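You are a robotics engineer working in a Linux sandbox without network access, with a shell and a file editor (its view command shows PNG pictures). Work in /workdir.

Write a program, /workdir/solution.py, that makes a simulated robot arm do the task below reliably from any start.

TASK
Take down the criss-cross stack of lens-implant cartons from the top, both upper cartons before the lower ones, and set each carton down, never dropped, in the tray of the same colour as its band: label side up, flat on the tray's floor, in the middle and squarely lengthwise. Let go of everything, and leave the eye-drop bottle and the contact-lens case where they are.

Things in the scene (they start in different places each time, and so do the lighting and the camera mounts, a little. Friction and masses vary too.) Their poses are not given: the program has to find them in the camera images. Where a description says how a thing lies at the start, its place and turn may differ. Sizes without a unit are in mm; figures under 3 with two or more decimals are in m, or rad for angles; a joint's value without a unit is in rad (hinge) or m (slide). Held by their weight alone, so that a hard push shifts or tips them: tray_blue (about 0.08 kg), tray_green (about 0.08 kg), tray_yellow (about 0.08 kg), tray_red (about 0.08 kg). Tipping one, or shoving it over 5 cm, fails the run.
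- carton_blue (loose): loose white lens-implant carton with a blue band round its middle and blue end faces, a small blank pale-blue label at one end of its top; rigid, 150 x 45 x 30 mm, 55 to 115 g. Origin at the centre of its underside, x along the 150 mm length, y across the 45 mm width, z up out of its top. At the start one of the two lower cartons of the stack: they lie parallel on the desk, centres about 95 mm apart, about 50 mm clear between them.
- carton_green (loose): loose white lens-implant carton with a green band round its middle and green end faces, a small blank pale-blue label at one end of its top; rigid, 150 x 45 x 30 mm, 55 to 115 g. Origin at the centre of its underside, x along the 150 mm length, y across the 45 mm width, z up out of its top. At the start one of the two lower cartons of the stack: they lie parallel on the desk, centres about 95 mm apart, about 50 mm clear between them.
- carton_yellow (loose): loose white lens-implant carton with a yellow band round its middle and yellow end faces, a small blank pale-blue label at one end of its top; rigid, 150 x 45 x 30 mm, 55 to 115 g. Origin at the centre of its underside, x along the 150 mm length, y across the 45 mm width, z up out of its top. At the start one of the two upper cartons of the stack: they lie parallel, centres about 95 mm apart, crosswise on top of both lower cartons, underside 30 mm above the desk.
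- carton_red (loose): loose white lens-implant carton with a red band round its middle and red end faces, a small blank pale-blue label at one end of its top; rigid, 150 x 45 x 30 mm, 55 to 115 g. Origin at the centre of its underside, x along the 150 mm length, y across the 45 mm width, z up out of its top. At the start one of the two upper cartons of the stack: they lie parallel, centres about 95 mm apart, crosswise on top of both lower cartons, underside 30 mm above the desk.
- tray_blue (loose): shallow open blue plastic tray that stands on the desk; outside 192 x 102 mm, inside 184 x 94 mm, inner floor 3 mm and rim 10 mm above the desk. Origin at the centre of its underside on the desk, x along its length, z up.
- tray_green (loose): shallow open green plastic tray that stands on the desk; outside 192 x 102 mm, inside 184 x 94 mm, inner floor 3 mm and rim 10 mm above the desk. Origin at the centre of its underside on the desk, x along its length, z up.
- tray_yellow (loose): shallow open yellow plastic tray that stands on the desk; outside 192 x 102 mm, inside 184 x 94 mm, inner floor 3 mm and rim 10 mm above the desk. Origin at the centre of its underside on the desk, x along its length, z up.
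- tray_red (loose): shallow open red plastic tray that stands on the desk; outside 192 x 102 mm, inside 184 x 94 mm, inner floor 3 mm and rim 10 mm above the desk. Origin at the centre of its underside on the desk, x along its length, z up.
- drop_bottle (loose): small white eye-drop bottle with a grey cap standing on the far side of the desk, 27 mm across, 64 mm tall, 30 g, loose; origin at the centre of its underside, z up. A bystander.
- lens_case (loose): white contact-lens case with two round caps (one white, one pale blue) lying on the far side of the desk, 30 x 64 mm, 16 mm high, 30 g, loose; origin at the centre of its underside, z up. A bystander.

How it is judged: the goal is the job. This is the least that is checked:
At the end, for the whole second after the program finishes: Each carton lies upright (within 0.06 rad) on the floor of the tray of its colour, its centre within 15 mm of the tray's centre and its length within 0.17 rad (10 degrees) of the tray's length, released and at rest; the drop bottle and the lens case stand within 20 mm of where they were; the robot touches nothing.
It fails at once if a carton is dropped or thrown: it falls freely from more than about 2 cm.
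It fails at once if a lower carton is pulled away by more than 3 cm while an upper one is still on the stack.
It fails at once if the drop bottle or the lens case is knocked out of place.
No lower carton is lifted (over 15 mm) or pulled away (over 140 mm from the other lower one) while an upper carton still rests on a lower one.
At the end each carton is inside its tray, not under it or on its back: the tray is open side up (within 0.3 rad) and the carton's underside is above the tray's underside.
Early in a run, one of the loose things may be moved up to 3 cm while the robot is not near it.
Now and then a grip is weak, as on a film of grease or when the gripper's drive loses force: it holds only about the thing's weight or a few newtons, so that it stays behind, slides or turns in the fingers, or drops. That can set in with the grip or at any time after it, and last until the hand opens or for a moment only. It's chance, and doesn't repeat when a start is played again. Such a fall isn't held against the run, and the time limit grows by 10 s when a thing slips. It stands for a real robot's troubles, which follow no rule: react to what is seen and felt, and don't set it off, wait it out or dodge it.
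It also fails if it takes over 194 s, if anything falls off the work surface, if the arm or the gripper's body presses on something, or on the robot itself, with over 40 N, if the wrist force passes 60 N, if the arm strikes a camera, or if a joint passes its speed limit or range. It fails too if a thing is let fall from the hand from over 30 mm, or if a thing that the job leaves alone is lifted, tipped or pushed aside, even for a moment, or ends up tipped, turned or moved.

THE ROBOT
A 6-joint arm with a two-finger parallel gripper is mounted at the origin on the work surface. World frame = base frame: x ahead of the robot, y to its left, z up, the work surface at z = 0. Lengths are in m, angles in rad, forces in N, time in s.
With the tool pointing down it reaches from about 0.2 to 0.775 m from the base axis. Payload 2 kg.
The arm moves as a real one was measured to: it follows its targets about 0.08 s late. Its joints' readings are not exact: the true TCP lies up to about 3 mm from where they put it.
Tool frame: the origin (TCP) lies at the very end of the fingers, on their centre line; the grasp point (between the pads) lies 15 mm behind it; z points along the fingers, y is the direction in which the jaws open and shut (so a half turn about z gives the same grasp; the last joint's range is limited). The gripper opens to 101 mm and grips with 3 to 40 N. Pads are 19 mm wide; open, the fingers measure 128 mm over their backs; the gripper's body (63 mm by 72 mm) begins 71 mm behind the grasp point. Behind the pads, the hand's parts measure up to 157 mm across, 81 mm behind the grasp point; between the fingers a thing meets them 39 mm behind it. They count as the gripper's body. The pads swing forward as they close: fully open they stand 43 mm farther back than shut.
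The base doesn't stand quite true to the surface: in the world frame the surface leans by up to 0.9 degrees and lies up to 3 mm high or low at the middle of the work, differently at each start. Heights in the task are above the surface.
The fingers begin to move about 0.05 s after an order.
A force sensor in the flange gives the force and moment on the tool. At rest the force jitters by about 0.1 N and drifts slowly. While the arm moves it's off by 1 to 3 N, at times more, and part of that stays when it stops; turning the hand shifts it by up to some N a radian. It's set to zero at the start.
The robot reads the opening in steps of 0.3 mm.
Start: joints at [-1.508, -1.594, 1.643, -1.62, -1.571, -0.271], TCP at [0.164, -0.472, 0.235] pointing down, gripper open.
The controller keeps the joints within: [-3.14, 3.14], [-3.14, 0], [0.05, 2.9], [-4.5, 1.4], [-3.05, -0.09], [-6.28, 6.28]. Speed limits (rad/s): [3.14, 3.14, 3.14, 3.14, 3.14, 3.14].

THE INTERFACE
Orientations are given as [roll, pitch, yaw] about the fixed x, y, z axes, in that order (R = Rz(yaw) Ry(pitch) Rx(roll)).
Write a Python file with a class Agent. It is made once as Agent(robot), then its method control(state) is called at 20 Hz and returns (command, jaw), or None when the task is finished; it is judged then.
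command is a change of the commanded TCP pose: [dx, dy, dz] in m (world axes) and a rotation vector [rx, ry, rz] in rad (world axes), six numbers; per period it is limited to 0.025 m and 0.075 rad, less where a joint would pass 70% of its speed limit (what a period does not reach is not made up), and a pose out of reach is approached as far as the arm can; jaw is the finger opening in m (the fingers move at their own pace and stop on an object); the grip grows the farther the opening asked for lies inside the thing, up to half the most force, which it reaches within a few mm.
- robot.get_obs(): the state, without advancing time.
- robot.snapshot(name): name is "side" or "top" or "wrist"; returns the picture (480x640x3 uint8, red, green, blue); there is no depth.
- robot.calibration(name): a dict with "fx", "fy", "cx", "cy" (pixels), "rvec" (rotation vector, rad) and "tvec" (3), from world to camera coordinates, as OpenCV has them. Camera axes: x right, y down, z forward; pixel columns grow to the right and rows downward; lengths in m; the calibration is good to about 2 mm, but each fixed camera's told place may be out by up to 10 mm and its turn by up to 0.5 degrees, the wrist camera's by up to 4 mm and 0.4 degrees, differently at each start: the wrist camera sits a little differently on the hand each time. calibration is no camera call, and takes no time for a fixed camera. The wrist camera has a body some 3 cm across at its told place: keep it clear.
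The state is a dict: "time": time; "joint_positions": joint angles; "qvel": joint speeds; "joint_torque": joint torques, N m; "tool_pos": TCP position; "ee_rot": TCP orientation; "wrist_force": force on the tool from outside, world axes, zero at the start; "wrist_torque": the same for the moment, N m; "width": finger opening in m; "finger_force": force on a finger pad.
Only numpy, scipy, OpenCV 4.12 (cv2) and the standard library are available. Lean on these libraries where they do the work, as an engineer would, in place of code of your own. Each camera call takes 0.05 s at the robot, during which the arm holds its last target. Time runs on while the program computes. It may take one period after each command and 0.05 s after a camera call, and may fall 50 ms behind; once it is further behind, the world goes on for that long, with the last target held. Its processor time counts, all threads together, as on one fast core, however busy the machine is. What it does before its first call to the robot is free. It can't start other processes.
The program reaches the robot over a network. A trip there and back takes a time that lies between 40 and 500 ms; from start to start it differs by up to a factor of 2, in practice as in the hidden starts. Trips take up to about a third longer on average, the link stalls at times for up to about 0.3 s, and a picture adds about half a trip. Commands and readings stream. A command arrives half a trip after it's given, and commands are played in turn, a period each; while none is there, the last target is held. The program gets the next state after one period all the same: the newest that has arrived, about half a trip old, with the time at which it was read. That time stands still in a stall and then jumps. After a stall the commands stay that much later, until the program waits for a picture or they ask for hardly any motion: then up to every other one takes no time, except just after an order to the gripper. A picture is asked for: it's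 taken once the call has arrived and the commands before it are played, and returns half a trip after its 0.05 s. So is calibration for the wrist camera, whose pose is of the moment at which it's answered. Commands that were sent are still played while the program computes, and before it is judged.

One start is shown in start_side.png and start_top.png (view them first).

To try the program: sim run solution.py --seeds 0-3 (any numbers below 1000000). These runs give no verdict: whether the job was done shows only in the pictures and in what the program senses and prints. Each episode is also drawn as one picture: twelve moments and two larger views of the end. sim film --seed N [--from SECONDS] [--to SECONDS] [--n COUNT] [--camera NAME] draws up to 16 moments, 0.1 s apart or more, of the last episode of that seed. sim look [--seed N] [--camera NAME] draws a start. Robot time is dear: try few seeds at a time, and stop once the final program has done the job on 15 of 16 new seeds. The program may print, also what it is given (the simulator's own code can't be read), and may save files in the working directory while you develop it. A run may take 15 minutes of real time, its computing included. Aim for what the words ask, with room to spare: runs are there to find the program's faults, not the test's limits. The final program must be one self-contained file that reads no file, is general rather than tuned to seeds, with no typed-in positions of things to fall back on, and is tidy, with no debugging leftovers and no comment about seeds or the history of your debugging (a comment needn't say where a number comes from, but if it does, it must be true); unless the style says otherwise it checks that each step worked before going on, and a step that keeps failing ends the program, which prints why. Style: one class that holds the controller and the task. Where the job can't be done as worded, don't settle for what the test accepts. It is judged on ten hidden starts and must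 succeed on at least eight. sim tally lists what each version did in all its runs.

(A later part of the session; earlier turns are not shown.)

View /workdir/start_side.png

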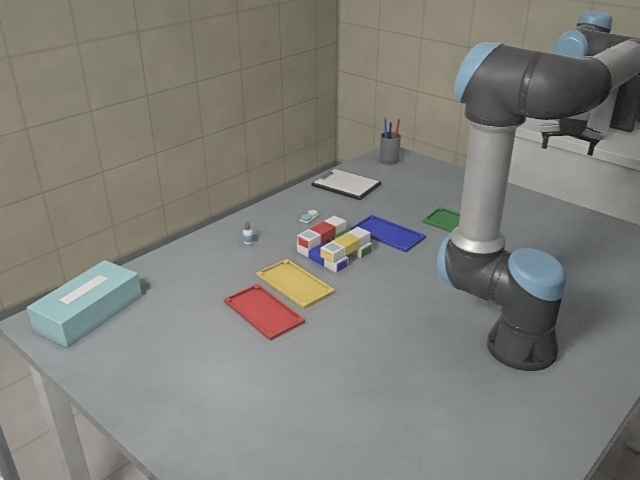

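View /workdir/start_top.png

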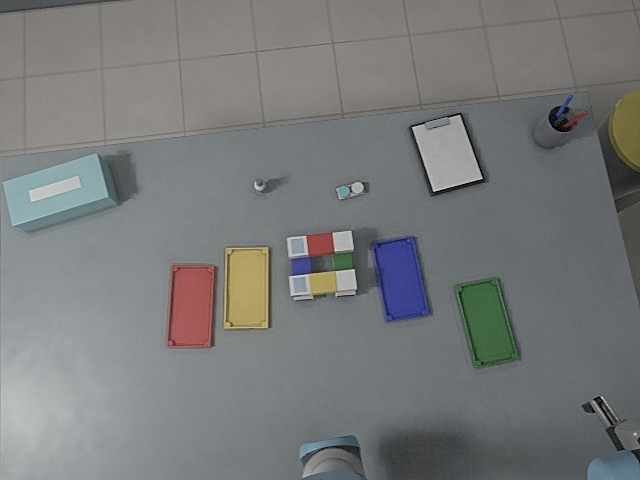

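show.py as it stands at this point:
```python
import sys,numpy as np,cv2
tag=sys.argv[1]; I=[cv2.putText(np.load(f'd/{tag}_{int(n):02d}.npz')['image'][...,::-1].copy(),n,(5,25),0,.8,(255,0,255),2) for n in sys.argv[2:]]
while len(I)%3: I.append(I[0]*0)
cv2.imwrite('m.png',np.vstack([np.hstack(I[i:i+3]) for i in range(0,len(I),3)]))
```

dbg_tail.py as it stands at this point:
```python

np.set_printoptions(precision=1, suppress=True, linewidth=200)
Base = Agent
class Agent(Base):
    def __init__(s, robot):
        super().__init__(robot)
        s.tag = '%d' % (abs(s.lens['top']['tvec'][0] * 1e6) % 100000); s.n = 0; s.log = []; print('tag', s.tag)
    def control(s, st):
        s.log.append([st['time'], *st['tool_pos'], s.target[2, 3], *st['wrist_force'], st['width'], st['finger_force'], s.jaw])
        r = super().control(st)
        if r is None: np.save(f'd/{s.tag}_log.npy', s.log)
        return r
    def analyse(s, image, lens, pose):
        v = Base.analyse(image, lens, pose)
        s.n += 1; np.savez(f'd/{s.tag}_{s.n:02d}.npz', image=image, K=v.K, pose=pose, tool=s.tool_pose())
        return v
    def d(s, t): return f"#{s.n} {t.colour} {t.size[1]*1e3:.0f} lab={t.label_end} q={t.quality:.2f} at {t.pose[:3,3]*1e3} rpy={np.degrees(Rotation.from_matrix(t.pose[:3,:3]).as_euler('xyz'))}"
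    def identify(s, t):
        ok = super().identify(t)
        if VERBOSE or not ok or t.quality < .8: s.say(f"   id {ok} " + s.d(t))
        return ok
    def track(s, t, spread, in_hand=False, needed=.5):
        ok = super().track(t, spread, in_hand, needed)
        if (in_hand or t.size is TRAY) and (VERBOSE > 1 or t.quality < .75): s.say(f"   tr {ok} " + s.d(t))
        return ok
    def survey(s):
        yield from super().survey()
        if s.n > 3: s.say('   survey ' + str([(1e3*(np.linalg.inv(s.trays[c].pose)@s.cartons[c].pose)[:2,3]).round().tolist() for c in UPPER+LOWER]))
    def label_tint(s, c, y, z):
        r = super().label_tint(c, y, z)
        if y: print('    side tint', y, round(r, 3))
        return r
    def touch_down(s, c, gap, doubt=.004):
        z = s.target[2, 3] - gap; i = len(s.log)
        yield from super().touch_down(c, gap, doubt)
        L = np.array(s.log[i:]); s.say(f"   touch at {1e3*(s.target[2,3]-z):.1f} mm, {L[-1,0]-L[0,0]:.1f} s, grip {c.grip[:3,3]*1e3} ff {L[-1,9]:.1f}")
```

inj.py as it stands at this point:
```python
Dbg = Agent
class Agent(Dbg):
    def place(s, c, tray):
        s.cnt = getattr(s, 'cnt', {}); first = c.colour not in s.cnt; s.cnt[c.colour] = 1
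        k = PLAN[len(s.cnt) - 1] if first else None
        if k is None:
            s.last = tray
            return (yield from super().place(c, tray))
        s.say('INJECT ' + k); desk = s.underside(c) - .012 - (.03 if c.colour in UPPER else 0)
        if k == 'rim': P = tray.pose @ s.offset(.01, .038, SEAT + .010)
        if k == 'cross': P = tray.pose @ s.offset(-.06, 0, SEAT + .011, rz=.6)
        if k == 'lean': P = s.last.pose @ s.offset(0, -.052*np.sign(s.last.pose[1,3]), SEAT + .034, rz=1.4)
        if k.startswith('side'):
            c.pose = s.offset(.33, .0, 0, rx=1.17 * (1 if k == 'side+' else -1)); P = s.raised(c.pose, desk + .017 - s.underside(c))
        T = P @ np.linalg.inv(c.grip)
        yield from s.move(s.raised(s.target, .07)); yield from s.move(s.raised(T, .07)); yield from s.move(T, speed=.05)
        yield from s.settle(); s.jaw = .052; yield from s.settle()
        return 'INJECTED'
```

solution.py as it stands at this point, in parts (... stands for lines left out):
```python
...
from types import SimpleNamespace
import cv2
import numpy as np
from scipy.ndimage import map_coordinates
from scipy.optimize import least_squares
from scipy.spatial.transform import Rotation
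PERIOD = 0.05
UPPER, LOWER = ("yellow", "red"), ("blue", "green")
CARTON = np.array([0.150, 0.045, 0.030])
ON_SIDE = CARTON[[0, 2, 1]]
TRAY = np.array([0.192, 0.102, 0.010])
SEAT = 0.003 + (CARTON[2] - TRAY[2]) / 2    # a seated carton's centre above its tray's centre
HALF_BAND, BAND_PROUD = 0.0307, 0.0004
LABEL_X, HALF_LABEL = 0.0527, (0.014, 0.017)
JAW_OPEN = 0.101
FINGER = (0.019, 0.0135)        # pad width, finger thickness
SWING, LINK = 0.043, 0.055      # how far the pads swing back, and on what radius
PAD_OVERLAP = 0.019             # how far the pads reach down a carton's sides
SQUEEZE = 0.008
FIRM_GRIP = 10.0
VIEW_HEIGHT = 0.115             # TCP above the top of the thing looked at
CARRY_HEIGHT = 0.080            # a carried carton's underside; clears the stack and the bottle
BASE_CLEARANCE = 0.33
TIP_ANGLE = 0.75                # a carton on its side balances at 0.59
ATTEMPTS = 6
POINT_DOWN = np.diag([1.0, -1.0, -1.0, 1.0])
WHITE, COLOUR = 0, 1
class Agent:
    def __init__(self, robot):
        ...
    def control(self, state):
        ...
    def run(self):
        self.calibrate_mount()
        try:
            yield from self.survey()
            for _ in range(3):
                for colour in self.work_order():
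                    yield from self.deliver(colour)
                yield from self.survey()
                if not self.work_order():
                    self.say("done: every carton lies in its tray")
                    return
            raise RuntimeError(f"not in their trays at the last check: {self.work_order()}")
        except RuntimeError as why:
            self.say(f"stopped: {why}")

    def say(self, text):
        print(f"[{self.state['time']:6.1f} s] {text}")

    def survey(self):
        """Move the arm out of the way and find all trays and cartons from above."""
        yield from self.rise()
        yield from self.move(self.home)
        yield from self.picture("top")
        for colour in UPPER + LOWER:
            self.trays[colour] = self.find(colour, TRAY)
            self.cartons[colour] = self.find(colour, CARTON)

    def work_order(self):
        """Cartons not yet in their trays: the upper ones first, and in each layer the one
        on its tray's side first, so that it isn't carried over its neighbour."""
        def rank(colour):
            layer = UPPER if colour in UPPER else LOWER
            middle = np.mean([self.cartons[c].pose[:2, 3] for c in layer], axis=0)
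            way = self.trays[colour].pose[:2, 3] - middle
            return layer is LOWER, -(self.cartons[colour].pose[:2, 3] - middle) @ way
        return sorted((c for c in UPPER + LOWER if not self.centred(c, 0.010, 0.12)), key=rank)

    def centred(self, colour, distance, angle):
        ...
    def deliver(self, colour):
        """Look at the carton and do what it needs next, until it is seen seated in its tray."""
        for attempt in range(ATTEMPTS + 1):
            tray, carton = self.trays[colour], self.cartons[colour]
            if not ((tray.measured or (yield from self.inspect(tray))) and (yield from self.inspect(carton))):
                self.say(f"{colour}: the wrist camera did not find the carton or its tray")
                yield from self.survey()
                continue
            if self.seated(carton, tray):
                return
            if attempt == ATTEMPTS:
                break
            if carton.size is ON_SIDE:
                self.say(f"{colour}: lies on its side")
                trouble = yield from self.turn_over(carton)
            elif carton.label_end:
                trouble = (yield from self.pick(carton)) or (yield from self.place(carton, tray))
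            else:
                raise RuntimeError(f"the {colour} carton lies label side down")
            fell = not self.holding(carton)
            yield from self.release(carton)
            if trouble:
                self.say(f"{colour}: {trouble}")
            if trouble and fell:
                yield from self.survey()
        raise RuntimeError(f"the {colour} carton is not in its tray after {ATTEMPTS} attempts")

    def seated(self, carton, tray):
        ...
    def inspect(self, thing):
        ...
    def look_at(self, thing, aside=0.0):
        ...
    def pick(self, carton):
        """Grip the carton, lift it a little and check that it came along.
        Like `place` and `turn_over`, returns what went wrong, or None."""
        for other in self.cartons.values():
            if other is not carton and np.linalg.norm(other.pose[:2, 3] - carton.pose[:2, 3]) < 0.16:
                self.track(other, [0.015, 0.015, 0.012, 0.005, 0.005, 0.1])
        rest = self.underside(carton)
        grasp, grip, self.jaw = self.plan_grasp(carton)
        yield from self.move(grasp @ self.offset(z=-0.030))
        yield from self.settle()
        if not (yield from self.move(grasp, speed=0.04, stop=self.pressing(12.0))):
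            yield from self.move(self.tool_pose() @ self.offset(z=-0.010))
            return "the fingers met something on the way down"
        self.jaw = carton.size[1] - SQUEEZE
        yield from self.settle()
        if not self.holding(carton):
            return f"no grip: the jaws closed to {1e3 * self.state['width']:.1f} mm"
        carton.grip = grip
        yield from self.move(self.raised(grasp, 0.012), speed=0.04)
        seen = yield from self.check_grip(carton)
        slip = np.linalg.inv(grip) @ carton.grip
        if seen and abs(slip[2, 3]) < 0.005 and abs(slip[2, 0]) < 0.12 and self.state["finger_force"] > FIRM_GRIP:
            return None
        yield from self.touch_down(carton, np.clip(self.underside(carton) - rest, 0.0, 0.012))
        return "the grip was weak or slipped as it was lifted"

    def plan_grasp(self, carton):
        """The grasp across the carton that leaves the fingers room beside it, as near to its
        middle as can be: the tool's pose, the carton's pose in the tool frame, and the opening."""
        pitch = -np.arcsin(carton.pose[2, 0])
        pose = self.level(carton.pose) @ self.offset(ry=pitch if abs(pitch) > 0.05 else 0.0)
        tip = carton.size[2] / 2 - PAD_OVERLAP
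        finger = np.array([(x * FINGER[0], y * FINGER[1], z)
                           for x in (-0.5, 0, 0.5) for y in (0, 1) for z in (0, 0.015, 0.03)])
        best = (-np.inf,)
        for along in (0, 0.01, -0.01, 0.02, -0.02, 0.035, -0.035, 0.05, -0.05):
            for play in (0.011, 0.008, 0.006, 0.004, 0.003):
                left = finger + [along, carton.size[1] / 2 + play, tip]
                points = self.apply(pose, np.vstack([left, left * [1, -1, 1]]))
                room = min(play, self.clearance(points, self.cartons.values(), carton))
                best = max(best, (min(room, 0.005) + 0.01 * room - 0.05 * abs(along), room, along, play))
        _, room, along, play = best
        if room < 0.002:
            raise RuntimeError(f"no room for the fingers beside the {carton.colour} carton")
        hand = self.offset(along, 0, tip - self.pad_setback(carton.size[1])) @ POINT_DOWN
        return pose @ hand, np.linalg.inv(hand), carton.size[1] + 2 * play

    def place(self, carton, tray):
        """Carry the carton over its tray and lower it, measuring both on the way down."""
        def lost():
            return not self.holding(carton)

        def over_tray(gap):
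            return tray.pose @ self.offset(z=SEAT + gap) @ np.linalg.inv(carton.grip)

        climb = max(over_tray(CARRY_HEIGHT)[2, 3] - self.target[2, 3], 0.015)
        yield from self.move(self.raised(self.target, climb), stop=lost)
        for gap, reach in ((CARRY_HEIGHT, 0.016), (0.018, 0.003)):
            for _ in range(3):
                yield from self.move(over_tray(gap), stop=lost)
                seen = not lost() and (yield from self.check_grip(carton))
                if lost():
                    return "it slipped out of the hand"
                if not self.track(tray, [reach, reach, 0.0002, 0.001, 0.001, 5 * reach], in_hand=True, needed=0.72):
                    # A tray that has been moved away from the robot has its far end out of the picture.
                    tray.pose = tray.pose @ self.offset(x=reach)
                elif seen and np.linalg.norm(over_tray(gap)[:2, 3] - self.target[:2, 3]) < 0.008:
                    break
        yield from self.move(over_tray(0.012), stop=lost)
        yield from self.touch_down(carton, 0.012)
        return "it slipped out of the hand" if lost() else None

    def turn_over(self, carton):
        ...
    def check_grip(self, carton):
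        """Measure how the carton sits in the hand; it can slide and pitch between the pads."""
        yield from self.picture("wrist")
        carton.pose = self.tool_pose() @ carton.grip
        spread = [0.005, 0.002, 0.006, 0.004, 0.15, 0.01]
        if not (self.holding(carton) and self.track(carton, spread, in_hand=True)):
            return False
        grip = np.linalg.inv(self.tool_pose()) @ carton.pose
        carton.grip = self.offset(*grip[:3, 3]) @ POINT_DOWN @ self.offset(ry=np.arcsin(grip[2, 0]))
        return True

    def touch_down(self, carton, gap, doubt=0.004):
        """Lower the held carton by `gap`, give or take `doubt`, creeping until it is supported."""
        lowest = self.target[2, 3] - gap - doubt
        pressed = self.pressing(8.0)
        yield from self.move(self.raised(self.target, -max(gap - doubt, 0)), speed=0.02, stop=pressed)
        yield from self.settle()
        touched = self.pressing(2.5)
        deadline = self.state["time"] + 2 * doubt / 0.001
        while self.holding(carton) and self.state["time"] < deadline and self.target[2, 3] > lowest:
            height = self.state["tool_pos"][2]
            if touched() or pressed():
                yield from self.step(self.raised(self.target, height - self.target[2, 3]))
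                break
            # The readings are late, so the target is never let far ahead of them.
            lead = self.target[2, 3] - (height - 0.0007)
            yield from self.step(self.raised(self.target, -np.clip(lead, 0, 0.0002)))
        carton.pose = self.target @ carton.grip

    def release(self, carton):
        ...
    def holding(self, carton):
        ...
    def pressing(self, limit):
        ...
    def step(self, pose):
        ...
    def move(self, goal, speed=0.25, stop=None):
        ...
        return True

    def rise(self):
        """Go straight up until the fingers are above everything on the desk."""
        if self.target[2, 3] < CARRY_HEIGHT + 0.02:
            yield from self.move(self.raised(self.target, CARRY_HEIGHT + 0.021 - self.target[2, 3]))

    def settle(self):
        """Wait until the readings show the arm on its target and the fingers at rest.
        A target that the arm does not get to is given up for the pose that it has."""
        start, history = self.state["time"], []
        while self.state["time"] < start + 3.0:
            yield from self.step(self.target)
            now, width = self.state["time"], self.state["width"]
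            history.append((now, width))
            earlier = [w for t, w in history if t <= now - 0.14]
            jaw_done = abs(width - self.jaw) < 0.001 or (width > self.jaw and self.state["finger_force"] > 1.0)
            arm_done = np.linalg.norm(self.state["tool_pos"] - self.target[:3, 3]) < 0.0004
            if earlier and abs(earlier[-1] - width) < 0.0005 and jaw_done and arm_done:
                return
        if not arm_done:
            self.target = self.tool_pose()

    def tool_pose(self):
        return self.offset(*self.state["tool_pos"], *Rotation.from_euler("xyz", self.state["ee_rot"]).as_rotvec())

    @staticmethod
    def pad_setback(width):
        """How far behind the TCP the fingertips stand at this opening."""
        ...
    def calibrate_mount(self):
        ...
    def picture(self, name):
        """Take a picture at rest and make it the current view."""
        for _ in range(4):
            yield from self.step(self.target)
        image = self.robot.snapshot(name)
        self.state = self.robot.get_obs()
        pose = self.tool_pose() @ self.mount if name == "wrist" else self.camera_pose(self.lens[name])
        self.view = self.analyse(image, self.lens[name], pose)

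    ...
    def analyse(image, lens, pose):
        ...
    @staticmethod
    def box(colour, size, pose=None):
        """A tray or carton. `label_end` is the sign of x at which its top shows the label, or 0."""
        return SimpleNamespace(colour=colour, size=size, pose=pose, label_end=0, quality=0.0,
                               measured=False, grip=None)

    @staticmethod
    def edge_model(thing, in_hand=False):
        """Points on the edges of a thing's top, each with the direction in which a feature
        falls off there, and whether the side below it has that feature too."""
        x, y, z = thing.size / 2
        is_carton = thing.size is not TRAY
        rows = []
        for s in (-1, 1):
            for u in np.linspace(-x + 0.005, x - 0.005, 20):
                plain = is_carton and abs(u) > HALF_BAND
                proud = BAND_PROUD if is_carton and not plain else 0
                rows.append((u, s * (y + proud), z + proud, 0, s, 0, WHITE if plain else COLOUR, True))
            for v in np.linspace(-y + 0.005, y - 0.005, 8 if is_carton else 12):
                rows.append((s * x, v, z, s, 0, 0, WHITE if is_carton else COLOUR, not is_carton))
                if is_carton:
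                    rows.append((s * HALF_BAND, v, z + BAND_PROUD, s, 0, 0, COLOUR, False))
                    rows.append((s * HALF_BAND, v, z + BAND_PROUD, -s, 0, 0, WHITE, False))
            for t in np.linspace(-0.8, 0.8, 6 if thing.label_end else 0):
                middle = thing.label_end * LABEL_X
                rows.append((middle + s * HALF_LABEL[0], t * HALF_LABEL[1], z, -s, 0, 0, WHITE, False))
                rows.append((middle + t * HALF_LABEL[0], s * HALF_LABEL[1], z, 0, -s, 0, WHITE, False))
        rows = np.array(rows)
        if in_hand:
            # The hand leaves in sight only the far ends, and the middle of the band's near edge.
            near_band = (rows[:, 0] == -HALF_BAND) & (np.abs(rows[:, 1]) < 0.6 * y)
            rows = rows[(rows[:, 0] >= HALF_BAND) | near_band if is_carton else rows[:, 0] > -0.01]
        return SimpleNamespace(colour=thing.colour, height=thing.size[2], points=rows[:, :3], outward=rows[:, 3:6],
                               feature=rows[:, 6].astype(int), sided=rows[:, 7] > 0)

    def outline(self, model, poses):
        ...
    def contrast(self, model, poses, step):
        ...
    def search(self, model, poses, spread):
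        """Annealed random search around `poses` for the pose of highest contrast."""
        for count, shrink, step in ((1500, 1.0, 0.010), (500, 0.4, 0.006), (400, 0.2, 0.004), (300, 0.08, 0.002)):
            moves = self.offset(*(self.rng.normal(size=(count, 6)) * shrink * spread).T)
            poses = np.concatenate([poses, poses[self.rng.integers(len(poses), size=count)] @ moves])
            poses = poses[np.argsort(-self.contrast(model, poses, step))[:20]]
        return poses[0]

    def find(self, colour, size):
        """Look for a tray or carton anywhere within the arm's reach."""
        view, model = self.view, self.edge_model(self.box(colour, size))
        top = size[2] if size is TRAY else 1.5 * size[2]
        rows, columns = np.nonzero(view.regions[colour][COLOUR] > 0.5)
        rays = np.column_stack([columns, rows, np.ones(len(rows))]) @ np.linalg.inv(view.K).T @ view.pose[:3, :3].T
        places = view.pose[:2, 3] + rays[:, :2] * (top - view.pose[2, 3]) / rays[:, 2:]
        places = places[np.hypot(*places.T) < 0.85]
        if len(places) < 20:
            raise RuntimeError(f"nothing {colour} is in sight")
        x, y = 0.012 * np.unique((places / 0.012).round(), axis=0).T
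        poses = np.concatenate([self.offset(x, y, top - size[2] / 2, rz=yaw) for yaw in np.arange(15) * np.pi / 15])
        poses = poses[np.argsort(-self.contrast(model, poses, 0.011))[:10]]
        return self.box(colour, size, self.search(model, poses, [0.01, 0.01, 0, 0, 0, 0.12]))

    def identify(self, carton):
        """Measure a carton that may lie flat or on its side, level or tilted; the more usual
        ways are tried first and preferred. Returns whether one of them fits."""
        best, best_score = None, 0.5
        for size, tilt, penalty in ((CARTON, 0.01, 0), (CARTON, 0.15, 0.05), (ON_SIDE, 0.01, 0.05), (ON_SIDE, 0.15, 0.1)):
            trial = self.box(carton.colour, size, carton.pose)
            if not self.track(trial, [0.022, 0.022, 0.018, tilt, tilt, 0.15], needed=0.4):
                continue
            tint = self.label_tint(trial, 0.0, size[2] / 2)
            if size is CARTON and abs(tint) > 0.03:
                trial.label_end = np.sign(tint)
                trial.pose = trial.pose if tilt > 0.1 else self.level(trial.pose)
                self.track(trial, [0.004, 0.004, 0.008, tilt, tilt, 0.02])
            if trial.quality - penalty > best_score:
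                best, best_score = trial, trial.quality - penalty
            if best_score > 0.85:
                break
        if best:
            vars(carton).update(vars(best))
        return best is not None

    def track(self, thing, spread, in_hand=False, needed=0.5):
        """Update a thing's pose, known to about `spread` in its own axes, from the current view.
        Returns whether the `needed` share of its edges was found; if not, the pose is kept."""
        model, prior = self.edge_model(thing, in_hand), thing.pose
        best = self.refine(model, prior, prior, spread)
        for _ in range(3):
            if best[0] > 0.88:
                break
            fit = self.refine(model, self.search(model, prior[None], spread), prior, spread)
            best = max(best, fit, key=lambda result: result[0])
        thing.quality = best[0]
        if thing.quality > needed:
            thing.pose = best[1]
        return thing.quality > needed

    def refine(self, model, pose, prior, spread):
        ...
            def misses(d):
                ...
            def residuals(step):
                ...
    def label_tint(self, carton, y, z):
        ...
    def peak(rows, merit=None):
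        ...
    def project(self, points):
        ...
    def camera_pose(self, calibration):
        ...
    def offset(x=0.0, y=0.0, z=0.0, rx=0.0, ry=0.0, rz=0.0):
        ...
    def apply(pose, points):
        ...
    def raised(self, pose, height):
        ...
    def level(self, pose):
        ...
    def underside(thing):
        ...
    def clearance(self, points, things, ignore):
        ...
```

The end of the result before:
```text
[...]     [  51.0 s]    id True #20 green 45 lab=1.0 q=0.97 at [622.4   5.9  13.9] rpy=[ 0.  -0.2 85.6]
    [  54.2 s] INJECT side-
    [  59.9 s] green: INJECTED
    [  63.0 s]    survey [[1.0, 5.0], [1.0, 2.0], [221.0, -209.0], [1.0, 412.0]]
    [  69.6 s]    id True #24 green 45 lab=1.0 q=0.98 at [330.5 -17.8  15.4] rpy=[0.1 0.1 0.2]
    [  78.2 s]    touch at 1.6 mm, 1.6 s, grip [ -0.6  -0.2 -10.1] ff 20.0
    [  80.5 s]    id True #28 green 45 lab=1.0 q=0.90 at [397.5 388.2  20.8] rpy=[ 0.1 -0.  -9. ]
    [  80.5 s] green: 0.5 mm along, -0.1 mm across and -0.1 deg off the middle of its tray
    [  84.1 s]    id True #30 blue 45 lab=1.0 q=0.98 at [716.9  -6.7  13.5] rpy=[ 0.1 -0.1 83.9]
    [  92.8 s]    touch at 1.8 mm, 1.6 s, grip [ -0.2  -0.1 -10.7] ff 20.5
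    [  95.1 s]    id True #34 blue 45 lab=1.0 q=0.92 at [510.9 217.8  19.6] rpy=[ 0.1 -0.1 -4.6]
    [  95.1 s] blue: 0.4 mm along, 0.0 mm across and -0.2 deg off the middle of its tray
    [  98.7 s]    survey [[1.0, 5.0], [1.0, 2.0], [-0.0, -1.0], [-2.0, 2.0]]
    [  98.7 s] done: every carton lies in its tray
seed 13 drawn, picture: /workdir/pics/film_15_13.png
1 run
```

```bash
cd /workdir; python3 show.py 5376 7 8 9 11 12 18 19 20 26;  python3 -c "
import numpy as np;np.set_printoptions(precision=1,suppress=True,linewidth=200)
L=np.load('d/5376_log.npy');L[:,[1,2,3,4,8,10]]*=1e3
print(L[(L[:,0]>29.8)&(L[:,0]<40)][::5]);print(L[L[:,7]>20][::8])"
```

View /workdir/m.png

```text
[[ 29.8 445.7 526.3  37.9  37.7   0.6  -0.9   0.6  67.    0.   67. ]
 [ 30.1 445.9 526.4  37.   28.8   0.3  -0.5   0.4  67.    0.   67. ]
 [ 30.3 445.8 526.3  26.4  14.7   0.4  -1.3   0.2  67.    0.   67. ]
 [ 30.6 445.8 526.3  12.9   8.    0.2  -1.3   0.3  67.    0.   67. ]
 [ 30.8 445.8 526.3   8.    8.    0.1  -0.2   0.1  59.9   0.   37. ]
 [ 31.1 446.  526.4   8.4   8.   -0.3  -1.    3.8  47.4  18.1  37. ]
 [ 31.3 445.7 526.3   9.   19.2   0.5  -0.3  -0.7  47.4  19.   37. ]
 [ 31.6 445.9 526.4  19.7  20.   -0.4  -1.1  -0.4  47.4  19.   37. ]
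 [ 32.2 445.6 526.1  21.6  50.9   0.1  -0.9  -1.8  47.4  19.   37. ]
 [ 32.4 445.8 526.3  58.4  81.8   0.   -0.3  -0.5  47.4  19.   37. ]
 [ 32.7 445.3 524.8  81.8  81.8   0.4   0.5  -0.4  47.4  19.   37. ]
 [ 32.9 436.1 498.5  81.7  81.8   0.2  -1.   -0.8  47.4  19.   37. ]
 [ 33.5 433.9 492.1  81.7  69.    0.9  -1.2  -0.4  47.4  19.   37. ]
 [ 33.8 434.2 492.7  61.7  25.7   1.4  -1.4   1.6  47.4  19.   37. ]
 [ 34.  433.9 492.8  22.4  19.7   0.7  -1.2  -2.   47.4  19.   37. ]
 [ 34.6 434.3 493.1  19.5  13.8   0.2  -1.2  -0.1  47.4  19.   37. ]
 [ 34.9 434.2 493.1  13.4   9.1   0.3  -0.9  -0.2  47.4  19.   37. ]
 [ 35.1 434.3 493.1   8.1   5.8  -2.   -1.9   9.7  47.4  19.   37. ]
 [ 35.4 434.7 493.7   7.    5.8  -2.4  -1.7  14.   47.4  15.5  37. ]
 [ 35.6 434.7 493.8   7.    5.8  -2.4  -1.3  13.9  47.4  15.5  37. ]
 [ 35.9 434.7 493.8   7.1   5.8  -2.2  -1.4  13.9  47.4  15.5  37. ]
 [ 36.1 434.7 493.8   7.1   5.8  -2.3  -1.6  13.8  47.4  15.5  37. ]
 [ 36.4 434.7 493.8   7.    5.8  -2.4  -1.4  13.8  47.4  15.5  37. ]
 [ 36.6 434.7 493.8   7.    5.8  -2.1  -1.2  14.   47.4  15.5  37. ]
 [ 36.9 434.7 493.8   7.1   5.8  -2.4  -1.2  13.9  47.4  15.5  37. ]
 [ 37.1 434.7 493.8   7.    5.8  -2.3  -1.1  13.7  47.4  15.5  37. ]
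 [ 37.4 434.7 493.8   7.1   5.8  -2.3  -1.3  13.9  47.4  15.5  37. ]
 [ 37.6 434.7 493.8   7.    5.8  -2.6  -1.4  13.9  47.4  15.5  37. ]
 [ 37.9 434.7 493.8   7.    5.8  -2.5  -1.2  14.   47.4  15.5  37. ]
 [ 38.1 434.7 493.8   7.    7.   -2.5  -1.3  13.8  47.4  15.5  37. ]
 [ 38.4 434.4 493.3   6.2   7.    0.3  -0.7   1.1  54.2   0.   55. ]
 [ 38.6 434.3 493.2   5.8   7.    0.3  -1.1   1.1  55.1   0.   55. ]
 [ 38.9 434.3 493.2   5.8   7.    0.3  -1.    0.8  55.1   0.   55. ]
 [ 39.1 434.3 493.2   5.8   7.    0.3  -0.9   1.1  55.1   0.   55. ]
 [ 39.4 434.3 493.2   5.8   7.    0.4  -0.9   1.   55.1   0.   55. ]
 [ 39.6 434.3 493.2   5.8   7.    0.5  -0.9   0.9  55.1   0.   55. ]
 [ 39.9 434.3 493.2   5.8   7.    0.4  -0.7   0.9  55.1   0.   55. ]]
[[  81.5  386.2 -311.5   14.2   12.     3.2    3.5   24.7   44.6   22.4   37. ]
 [  81.9  386.4 -311.6   13.9   12.    -2.5    8.9   35.9   44.6   23.4   37. ]
 [  82.3  386.4 -311.6   13.9   12.    -2.1    8.8   36.    44.6   23.4   37. ]
 [  82.7  386.4 -311.6   13.9   12.    -2.2    8.9   35.9   44.6   23.4   37. ]
 [  83.1  386.4 -311.6   13.9   12.    -2.     8.8   36.    44.6   23.4   37. ]
 [  83.5  386.4 -311.6   13.9   12.    -2.4    9.4   36.2   44.6   23.4   37. ]
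 [  83.9  386.4 -311.6   13.9   12.    -2.2    9.2   35.9   44.6   23.4   37. ]
 [  84.3  386.4 -311.6   13.9   12.    -2.4    8.9   36.    44.6   23.4   37. ]]
```

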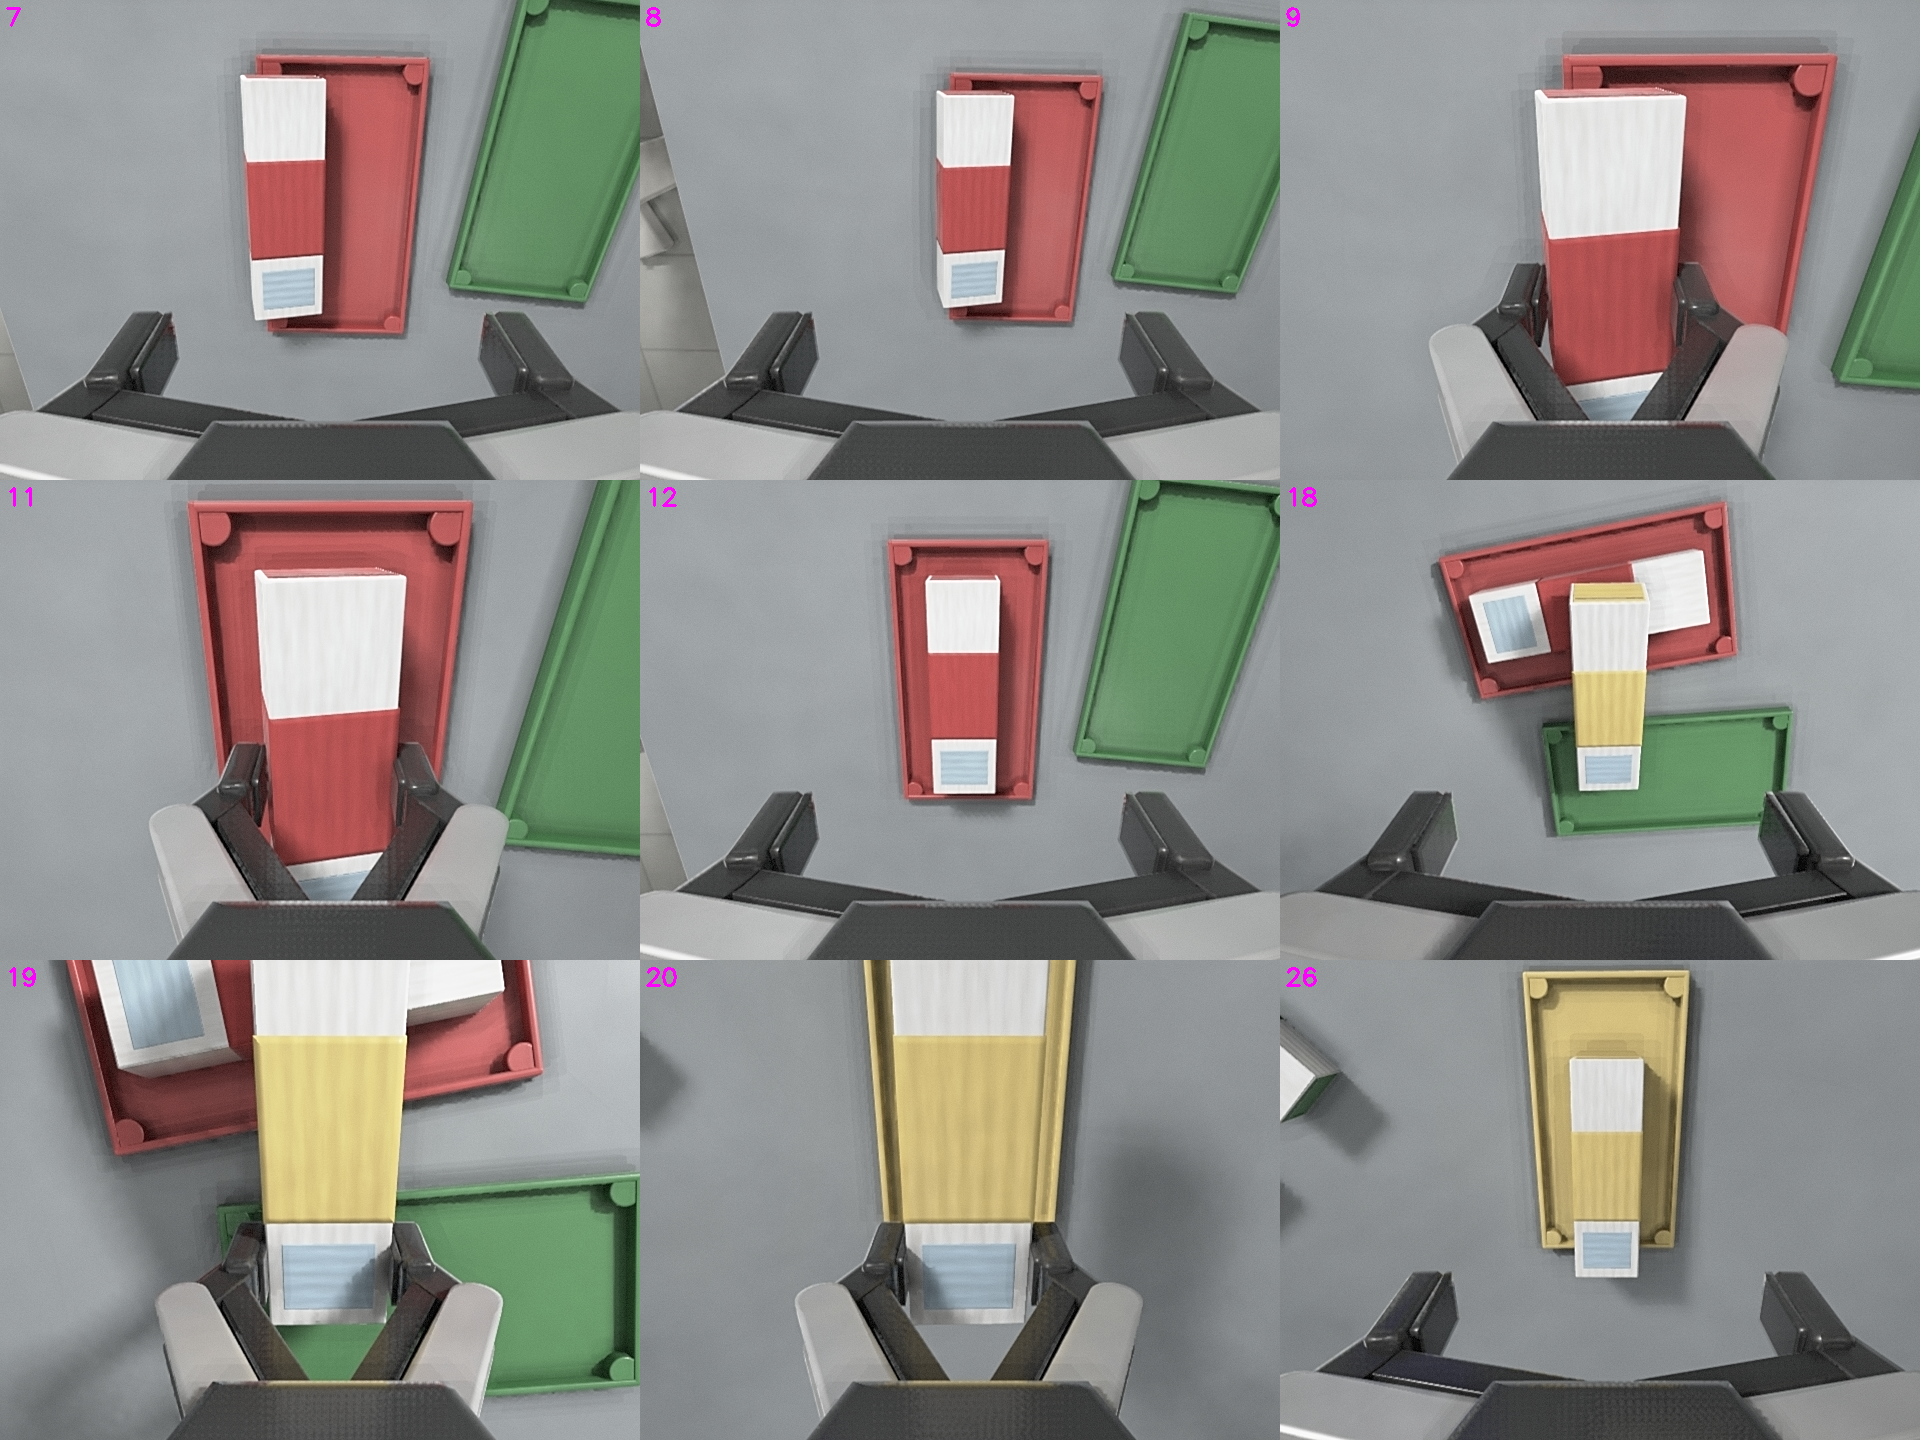

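```bash
cd /workdir; python3 - <<'E'
s=open('solution.py').read()
def rep(a,b):
    global s
    assert s.count(a)==1,(s.count(a),a); s=s.replace(a,b)
def between(a,b,new):
    global s
    i=s.index(a); j=s.index(b,i); s=s[:i]+new+s[j:]
rep('''            yield from self.survey()
            for _ in range(3):''','''            yield from self.survey(UPPER + LOWER, UPPER + LOWER, stacked=UPPER)
            for _ in range(3):''')
rep('''                yield from self.survey()
                if not self.work_order''','''                yield from self.survey(UPPER + LOWER, UPPER + LOWER)
                if not self.work_order''')
between('    def survey(','    def work_order(','''    def survey(self, cartons, trays=(), stacked=()):
        """Move the arm out of the way and find the cartons and trays of these colours from above."""
        self.jaw = JAW_OPEN
        yield from self.rise()
        yield from self.move(self.home)
        yield from self.picture("top")
        for colour in trays:
            self.trays[colour] = self.find(colour, TRAY, 0.0)
        for colour in cartons:
            self.cartons[colour] = self.find(colour, CARTON, CARTON[2] if colour in stacked else 0.0)

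''')
rep('''                yield from self.survey()
                continue''','''                yield from self.survey([colour], [colour])
                continue''')
rep('''            if trouble and fell:
                yield from self.survey()''','''            if trouble and fell:
                yield from self.survey([colour])''')
rep('''    def find(self, colour, size):
        """Look for a tray or carton anywhere within the arm's reach."""''','''    def find(self, colour, size, height):
        """Look anywhere within the arm's reach for a thing that stands at about this height."""''')
rep("top = size[2] if size is TRAY else 1.5 * size[2]","top = height + size[2]")
rep("[0.022, 0.022, 0.018, tilt, tilt, 0.15]","[0.022, 0.022, 0.02, tilt, tilt, 0.15]")
between('        pitch = -np.arcsin(carton.pose[2, 0])','        finger = np','''        pose = carton.pose if carton.pose[2, 2] < np.cos(0.05) else self.level(carton.pose)
        # Beside a carton that is rolled, the lower finger's back must stay clear of the ground.
        spare = (0.006 + FINGER[1] * abs(pose[2, 1])) / pose[2, 2]
        tip = max(carton.size[2] / 2 - PAD_OVERLAP, spare - carton.size[2] / 2)
''')
rep("(0, 0.01, -0.01, 0.02, -0.02, 0.035, -0.035, 0.05, -0.05)","(0, 0.01, -0.01, 0.02, -0.02, 0.035, -0.035, 0.045, -0.045)")
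between('        def over_tray(gap):','        return "it slipped out of the hand" if lost()','''        def over_tray(gap, ahead=0.0):
            return tray.pose @ self.offset(ahead, 0, SEAT + gap) @ np.linalg.inv(carton.grip)

        climb = max(over_tray(CARRY_HEIGHT)[2, 3] - self.target[2, 3], 0.015)
        yield from self.move(self.raised(self.target, climb), stop=lost)
        # The tray's far end is near the picture's edge; if it isn't found, look from farther ahead.
        found = False
        for gap, ahead, reach in ((CARRY_HEIGHT, 0, 0.016), (CARRY_HEIGHT, 0.025, 0.016), (0.018, 0, 0.004)):
            if ahead and found:
                continue
            yield from self.move(over_tray(gap, ahead), stop=lost)
            seen = not lost() and (yield from self.check_grip(carton))
            if lost():
                return "it slipped out of the hand"
            spread = [reach, reach, 0.0002, 0.001, 0.001, 5 * reach]
            found = abs(carton.grip[0, 3]) < 0.015 and self.track(tray, spread, held=carton.grip, needed=0.74)
        yield from self.move(over_tray(0.012), stop=lost)
        yield from self.touch_down(carton, 0.012, doubt=0.004 if seen and found else 0.009)
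''')
rep("self.track(carton, spread, in_hand=True)","self.track(carton, spread, held=carton.grip)")
rep("spread, in_hand=False, needed=0.5","spread, held=None, needed=0.5")
rep("self.edge_model(thing, in_hand)","self.edge_model(thing, held)")
rep("def edge_model(thing, in_hand=False):","def edge_model(thing, held=None):")
rep('''and whether the side below it has that feature too."""''','''and whether the side below it has that feature too. `held` is the
        grip on the carton in the hand, if any; the points hidden by the hand are then left out."""''')
between('        if in_hand:','        return SimpleNamespace(colour=thing.colour, height','''        if held is not None:
            ahead = rows[:, 0] + held[0, 3]
            between_fingers = is_carton & (ahead > -0.036) & (np.abs(rows[:, 1]) < 0.6 * y)
            rows = rows[((ahead > (0.025 if is_carton else -0.01)) | between_fingers) & (ahead < 0.11)]
''')
between('        pressed = self.pressing(8.0)','        carton.pose = self.target @ carton.grip','''        pressed = self.pressing(8.0)
        if (yield from self.move(self.raised(self.target, -max(gap - doubt, 0)), speed=0.02, stop=pressed)):
            yield from self.settle(stop=pressed)
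        touched = self.pressing(2.5)
        deadline = self.state["time"] + 2 * doubt / 0.001
        while self.holding(carton) and self.state["time"] < deadline:
            height = self.state["tool_pos"][2]
            if touched() or pressed():
                yield from self.step(self.raised(self.target, height - self.target[2, 3]))
                break
            if self.target[2, 3] < lowest:
                break
            # The readings are late, so the target is never let far ahead of them.
            lead = self.target[2, 3] - (height - 0.0007)
            yield from self.step(self.raised(self.target, -np.clip(lead, 0, 0.0002)))
''')
rep("lowest = self.target[2, 3] - gap - doubt","lowest = self.target[2, 3] - gap - min(doubt, 0.007)")
between('    def settle(','    def tool_pose(','''    def settle(self, stop=None):
        """Wait until the readings show arm and fingers at rest where they were sent.
        A target that the arm does not get to is given up for the pose that it has."""
        start, history = self.state["time"], []
        while self.state["time"] < start + 3.0:
            yield from self.step(self.target)
            now, width, place = self.state["time"], self.state["width"], self.state["tool_pos"]
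            history.append((now, np.append(place, width)))
            earlier = [reading for time, reading in history if time <= now - 0.09]
            still = earlier and np.abs(earlier[-1] - history[-1][1]).max() < 0.0004
            jaw_done = abs(width - self.jaw) < 0.001 or (width > self.jaw and self.state["finger_force"] > 0.2)
            arm_done = np.allclose(self.tool_pose()[:3, :3], self.target[:3, :3], atol=0.008) \\
                and np.linalg.norm(place - self.target[:3, 3]) < 0.0015
            if (still and jaw_done and arm_done) or (stop and stop()):
                return
        if not arm_done:
            self.target = self.tool_pose()

''')
rep('''        for _ in range(4):
            yield from self.step(self.target)
        image =''','''        yield from self.settle()
        image =''')
open('solution.py','w').write(s)
s=open('dbg_tail.py').read()
s=s.replace("in_hand=False","held=None").replace("spread, in_hand,","spread, held,").replace("(in_hand or","(held is not None or").replace("def survey(s):","def survey(s,*a,**k):").replace("super().survey()","super().survey(*a,**k)")
open('dbg_tail.py','w').write(s)
s=open('inj.py').read()
i=s.index("        if k.startswith('side')"); j=s.index("        T = P @")
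s=s[:i]+'''        if k.startswith('side'):
            z = s.underside(c) - .012; P = s.level(c.pose); P[:2,3] = np.mean([s.cartons[x].pose[:2,3] for x in LOWER], 0)
            c.pose = P @ s.offset(rx=1.2 * (1 if k == 'side+' else -1)); T = s.raised(c.pose, z + .012 - s.underside(c)) @ np.linalg.inv(c.grip)
            yield from s.move(s.raised(s.target, .05)); yield from s.move(s.raised(T, .04)); yield from s.move(T, speed=.05); yield from s.settle()
            yield from s.touch_down(c, .012); s.jaw = .052; yield from s.settle()
            return 'INJECTED'
'''+s[j:]
open('inj.py','w').write(s)
E
(echo "PLAN=['rim','lean',None,None]"; cat inj.py) > i1.py; sh mk.sh 1 i1.py; sim run dbg.py --seeds 12 | cut -c1-160
(echo "PLAN=[None,'side+',None,None]"; cat inj.py) > i2.py; sh mk.sh 1 i2.py; sim run dbg.py --seeds 13 | cut -c1-160
```

```text
seed 12: ran (114.88 s, 4.18 s of it while the program computed)
  peaks (forces smoothed over 0.04 s; joint_speed as a share of its limit): {'wrist_N': 7.44, 'joint_speed': 0.6}
  printed:
    tag 5376
    [   8.4 s]    id True #4 red 45 lab=-1.0 q=0.90 at [540.7   7.1  44. ] rpy=[  0.   -0.2 -50. ]
    [  12.0 s] INJECT rim
    [  17.6 s] red: INJECTED
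    [  22.8 s]    survey [[10.0, 249.0], [9.0, 44.0], [-232.0, 149.0], [-153.0, 388.0]]
    [  27.7 s]    id True #7 red 45 lab=-1.0 q=0.89 at [445.7 526.2  18.2] rpy=[11.8 -0.4 -1.2]
    [  36.0 s]    touch at 1.7 mm, 1.7 s, grip [  0.2  -0.2 -10.1] ff 19.8
    [  38.3 s]    id True #11 red 45 lab=-1.0 q=0.93 at [435.  491.9  13.5] rpy=[-0.  -0.3 -1.2]
    [  38.3 s] red: -0.4 mm along, 0.0 mm across and -0.0 deg off the middle of its tray
    [  43.7 s]    id True #13 yellow 45 lab=-1.0 q=0.92 at [468.5 -56.   43.5] rpy=[  0.   -0.1 -49.9]
    [  47.2 s] INJECT lean
    [  53.3 s] yellow: INJECTED
    [  58.0 s]    survey [[-26.0, 754.0], [-0.0, 0.0], [-232.0, 149.0], [-153.0, 388.0]]
    [  62.5 s]    id True #16 yellow 45 lab=-1.0 q=0.86 at [433.6 436.5  35.3] rpy=[  2.3 -15.4  78.6]
    [  73.9 s]    touch at 1.5 mm, 1.8 s, grip [ 0.6 -0.4 -9.3] ff 20.3
    [  76.3 s]    id True #20 yellow 45 lab=-1.0 q=0.84 at [ 464.1 -310.    19.2] rpy=[-0.  -0.   0.5]
    [  76.3 s] yellow: -0.5 mm along, 0.3 mm across and 0.2 deg off the middle of its tray
    [  80.3 s]    id True #22 blue 45 lab=1.0 q=0.94 at [472.6  12.2  12.8] rpy=[-0.1 -0.  42. ]
    [  88.9 s]    touch at 2.0 mm, 1.6 s, grip [  0.9  -0.4 -11. ] ff 19.8
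    [  91.3 s]    id True #26 blue 45 lab=1.0 q=0.94 at [ 696.9 -147.9   21.3] rpy=[ 0.  -0.4 -6.3]
    [  91.3 s] blue: -0.3 mm along, 0.1 mm across and -0.4 deg off the middle of its tray
    [  97.3 s]    id True #29 green 45 lab=1.0 q=0.95 at [536.1 -61.4  14.1] rpy=[-0.1  0.1 43.5]
    [ 106.7 s]    touch at 1.9 mm, 1.6 s, grip [  0.8  -0.4 -11.1] ff 19.9
    [ 109.1 s]    id True #33 green 45 lab=1.0 q=0.91 at [467.  350.5  14.3] rpy=[-0.  -0.4 -7.2]
    [ 109.1 s] green: -0.3 mm along, -0.2 mm across and -0.2 deg off the middle of its tray
    [ 113.2 s]    survey [[1.0, 3.0], [1.0, 2.0], [2.0, 2.0], [2.0, 3.0]]
    [ 113.2 s] done: every carton lies in its tray
seed 12 drawn, picture: /workdir/pics/film_16_12.png
1 run
seed 13: ran (117.54 s, 2.75 s of it while the program computed)
  peaks (forces smoothed over 0.04 s; joint_speed as a share of its limit): {'wrist_N': 7.94, 'joint_speed': 0.61}
  printed:
    tag 21838
    [   5.3 s]    id True #4 red 45 lab=-1.0 q=0.95 at [663.7 -53.2  44. ] rpy=[ 0.   0.2 -5.7]
    [  11.3 s]    tr False #6 red 102 lab=0 q=0.45 at [ 466.6 -371.1    2.7] rpy=[-0.   0.2 -1.9]
    [  12.3 s]    tr False #7 red 102 lab=0 q=0.73 at [ 466.6 -371.1    2.7] rpy=[-0.   0.2 -1.9]
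    [  13.6 s]    tr False #8 red 102 lab=0 q=0.65 at [ 466.6 -371.1    2.7] rpy=[-0.   0.2 -1.9]
    [  17.3 s]    touch at 0.7 mm, 3.4 s, grip [-0.6 -0.3 -9.9] ff 12.5
    [  19.6 s]    id True #9 red 45 lab=-1.0 q=0.93 at [ 466.9 -371.7   17.1] rpy=[ 0.   0.1 -1.9]
    [  19.6 s] red: -15.0 mm along, 19.4 mm across and 0.0 deg off the middle of its tray
    [  27.8 s]    touch at 1.1 mm, 1.9 s, grip [-0.5 -0.3 -9.9] ff 20.7
    [  30.2 s]    id True #13 red 45 lab=-1.0 q=0.94 at [ 481.8 -392.1   17.4] rpy=[-0.   0.2 -1.9]
    [  30.2 s] red: 0.3 mm along, -0.1 mm across and -0.0 deg off the middle of its tray
    [  33.5 s]    id True #15 yellow 45 lab=-1.0 q=0.95 at [674.2  42.5  44.7] rpy=[-0.   0.1 -8.7]
    [  36.9 s] INJECT side+
    [  41.5 s]    touch at 2.9 mm, 1.4 s, grip [-0.8 -0.2 -9.5] ff 20.6
    [  42.7 s] yellow: INJECTED
    [  46.4 s]    survey [[109.0, 187.0], [0.0, -0.0], [215.0, -219.0], [-271.0, 358.0]]
    [  49.9 s]    id True #18 yellow 30 lab=0 q=0.95 at [668.1 -13.8  51.3] rpy=[ 0.   0.3 -9.4]
    [  51.2 s]    id True #19 yellow 30 lab=0 q=0.96 at [668.3 -14.2  51.5] rpy=[-0.   0.1 -9.4]
    [  51.2 s] yellow: lies on its side
        side tint 0.015 0.016
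        side tint -0.015 -0.068
    [  65.3 s]    touch at 1.3 mm, 3.5 s, grip [-0.9 -0.4  1. ] ff 19.1
    [  68.0 s]    id True #24 yellow 45 lab=-1.0 q=0.96 at [301.1 -97.7  15.8] rpy=[-0.   0.2  0.5]
    [  76.9 s]    touch at 1.4 mm, 1.8 s, grip [-0.7 -0.2 -9.5] ff 19.9
    [  79.2 s]    id True #28 yellow 45 lab=-1.0 q=0.85 at [ 596.4 -207.3   17.1] rpy=[0.  0.3 5.1]
    [  79.2 s] yellow: 0.4 mm along, -0.2 mm across and -0.0 deg off the middle of its tray
    [  85.1 s]    id True #30 green 45 lab=1.0 q=0.97 at [622.4   5.8  13.9] rpy=[ 0.  -0.2 85.6]
    [  94.4 s]    touch at 1.8 mm, 1.6 s, grip [ -0.2  -0.2 -10.6] ff 20.0
    [  96.8 s]    id True #34 green 45 lab=1.0 q=0.91 at [397.5 388.2  20.6] rpy=[ 0.1  0.1 -9. ]
    [  96.8 s] green: 0.4 mm along, -0.1 mm across and -0.2 deg off the middle of its tray
    [ 100.7 s]    id True #36 blue 45 lab=1.0 q=0.98 at [716.9  -7.   13.5] rpy=[ 0.1 -0.2 83.9]
    [ 109.9 s]    touch at 1.9 mm, 1.7 s, grip [ -0.1  -0.2 -10.7] ff 20.5
    [ 112.2 s]    id True #40 blue 45 lab=1.0 q=0.91 at [510.9 217.7  19.4] rpy=[ 0.1  0.  -4.6]
    [ 112.2 s] blue: 0.4 mm along, -0.1 mm across and -0.2 deg off the middle of its tray
    [ 115.9 s]    survey [[4.0, 3.0], [3.0, -2.0], [2.0, 4.0], [-1.0, -4.0]]
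    [ 115.9 s] done: every carton lies in its tray
seed 13 drawn, picture: /workdir/pics/film_17_13.png
1 run
```

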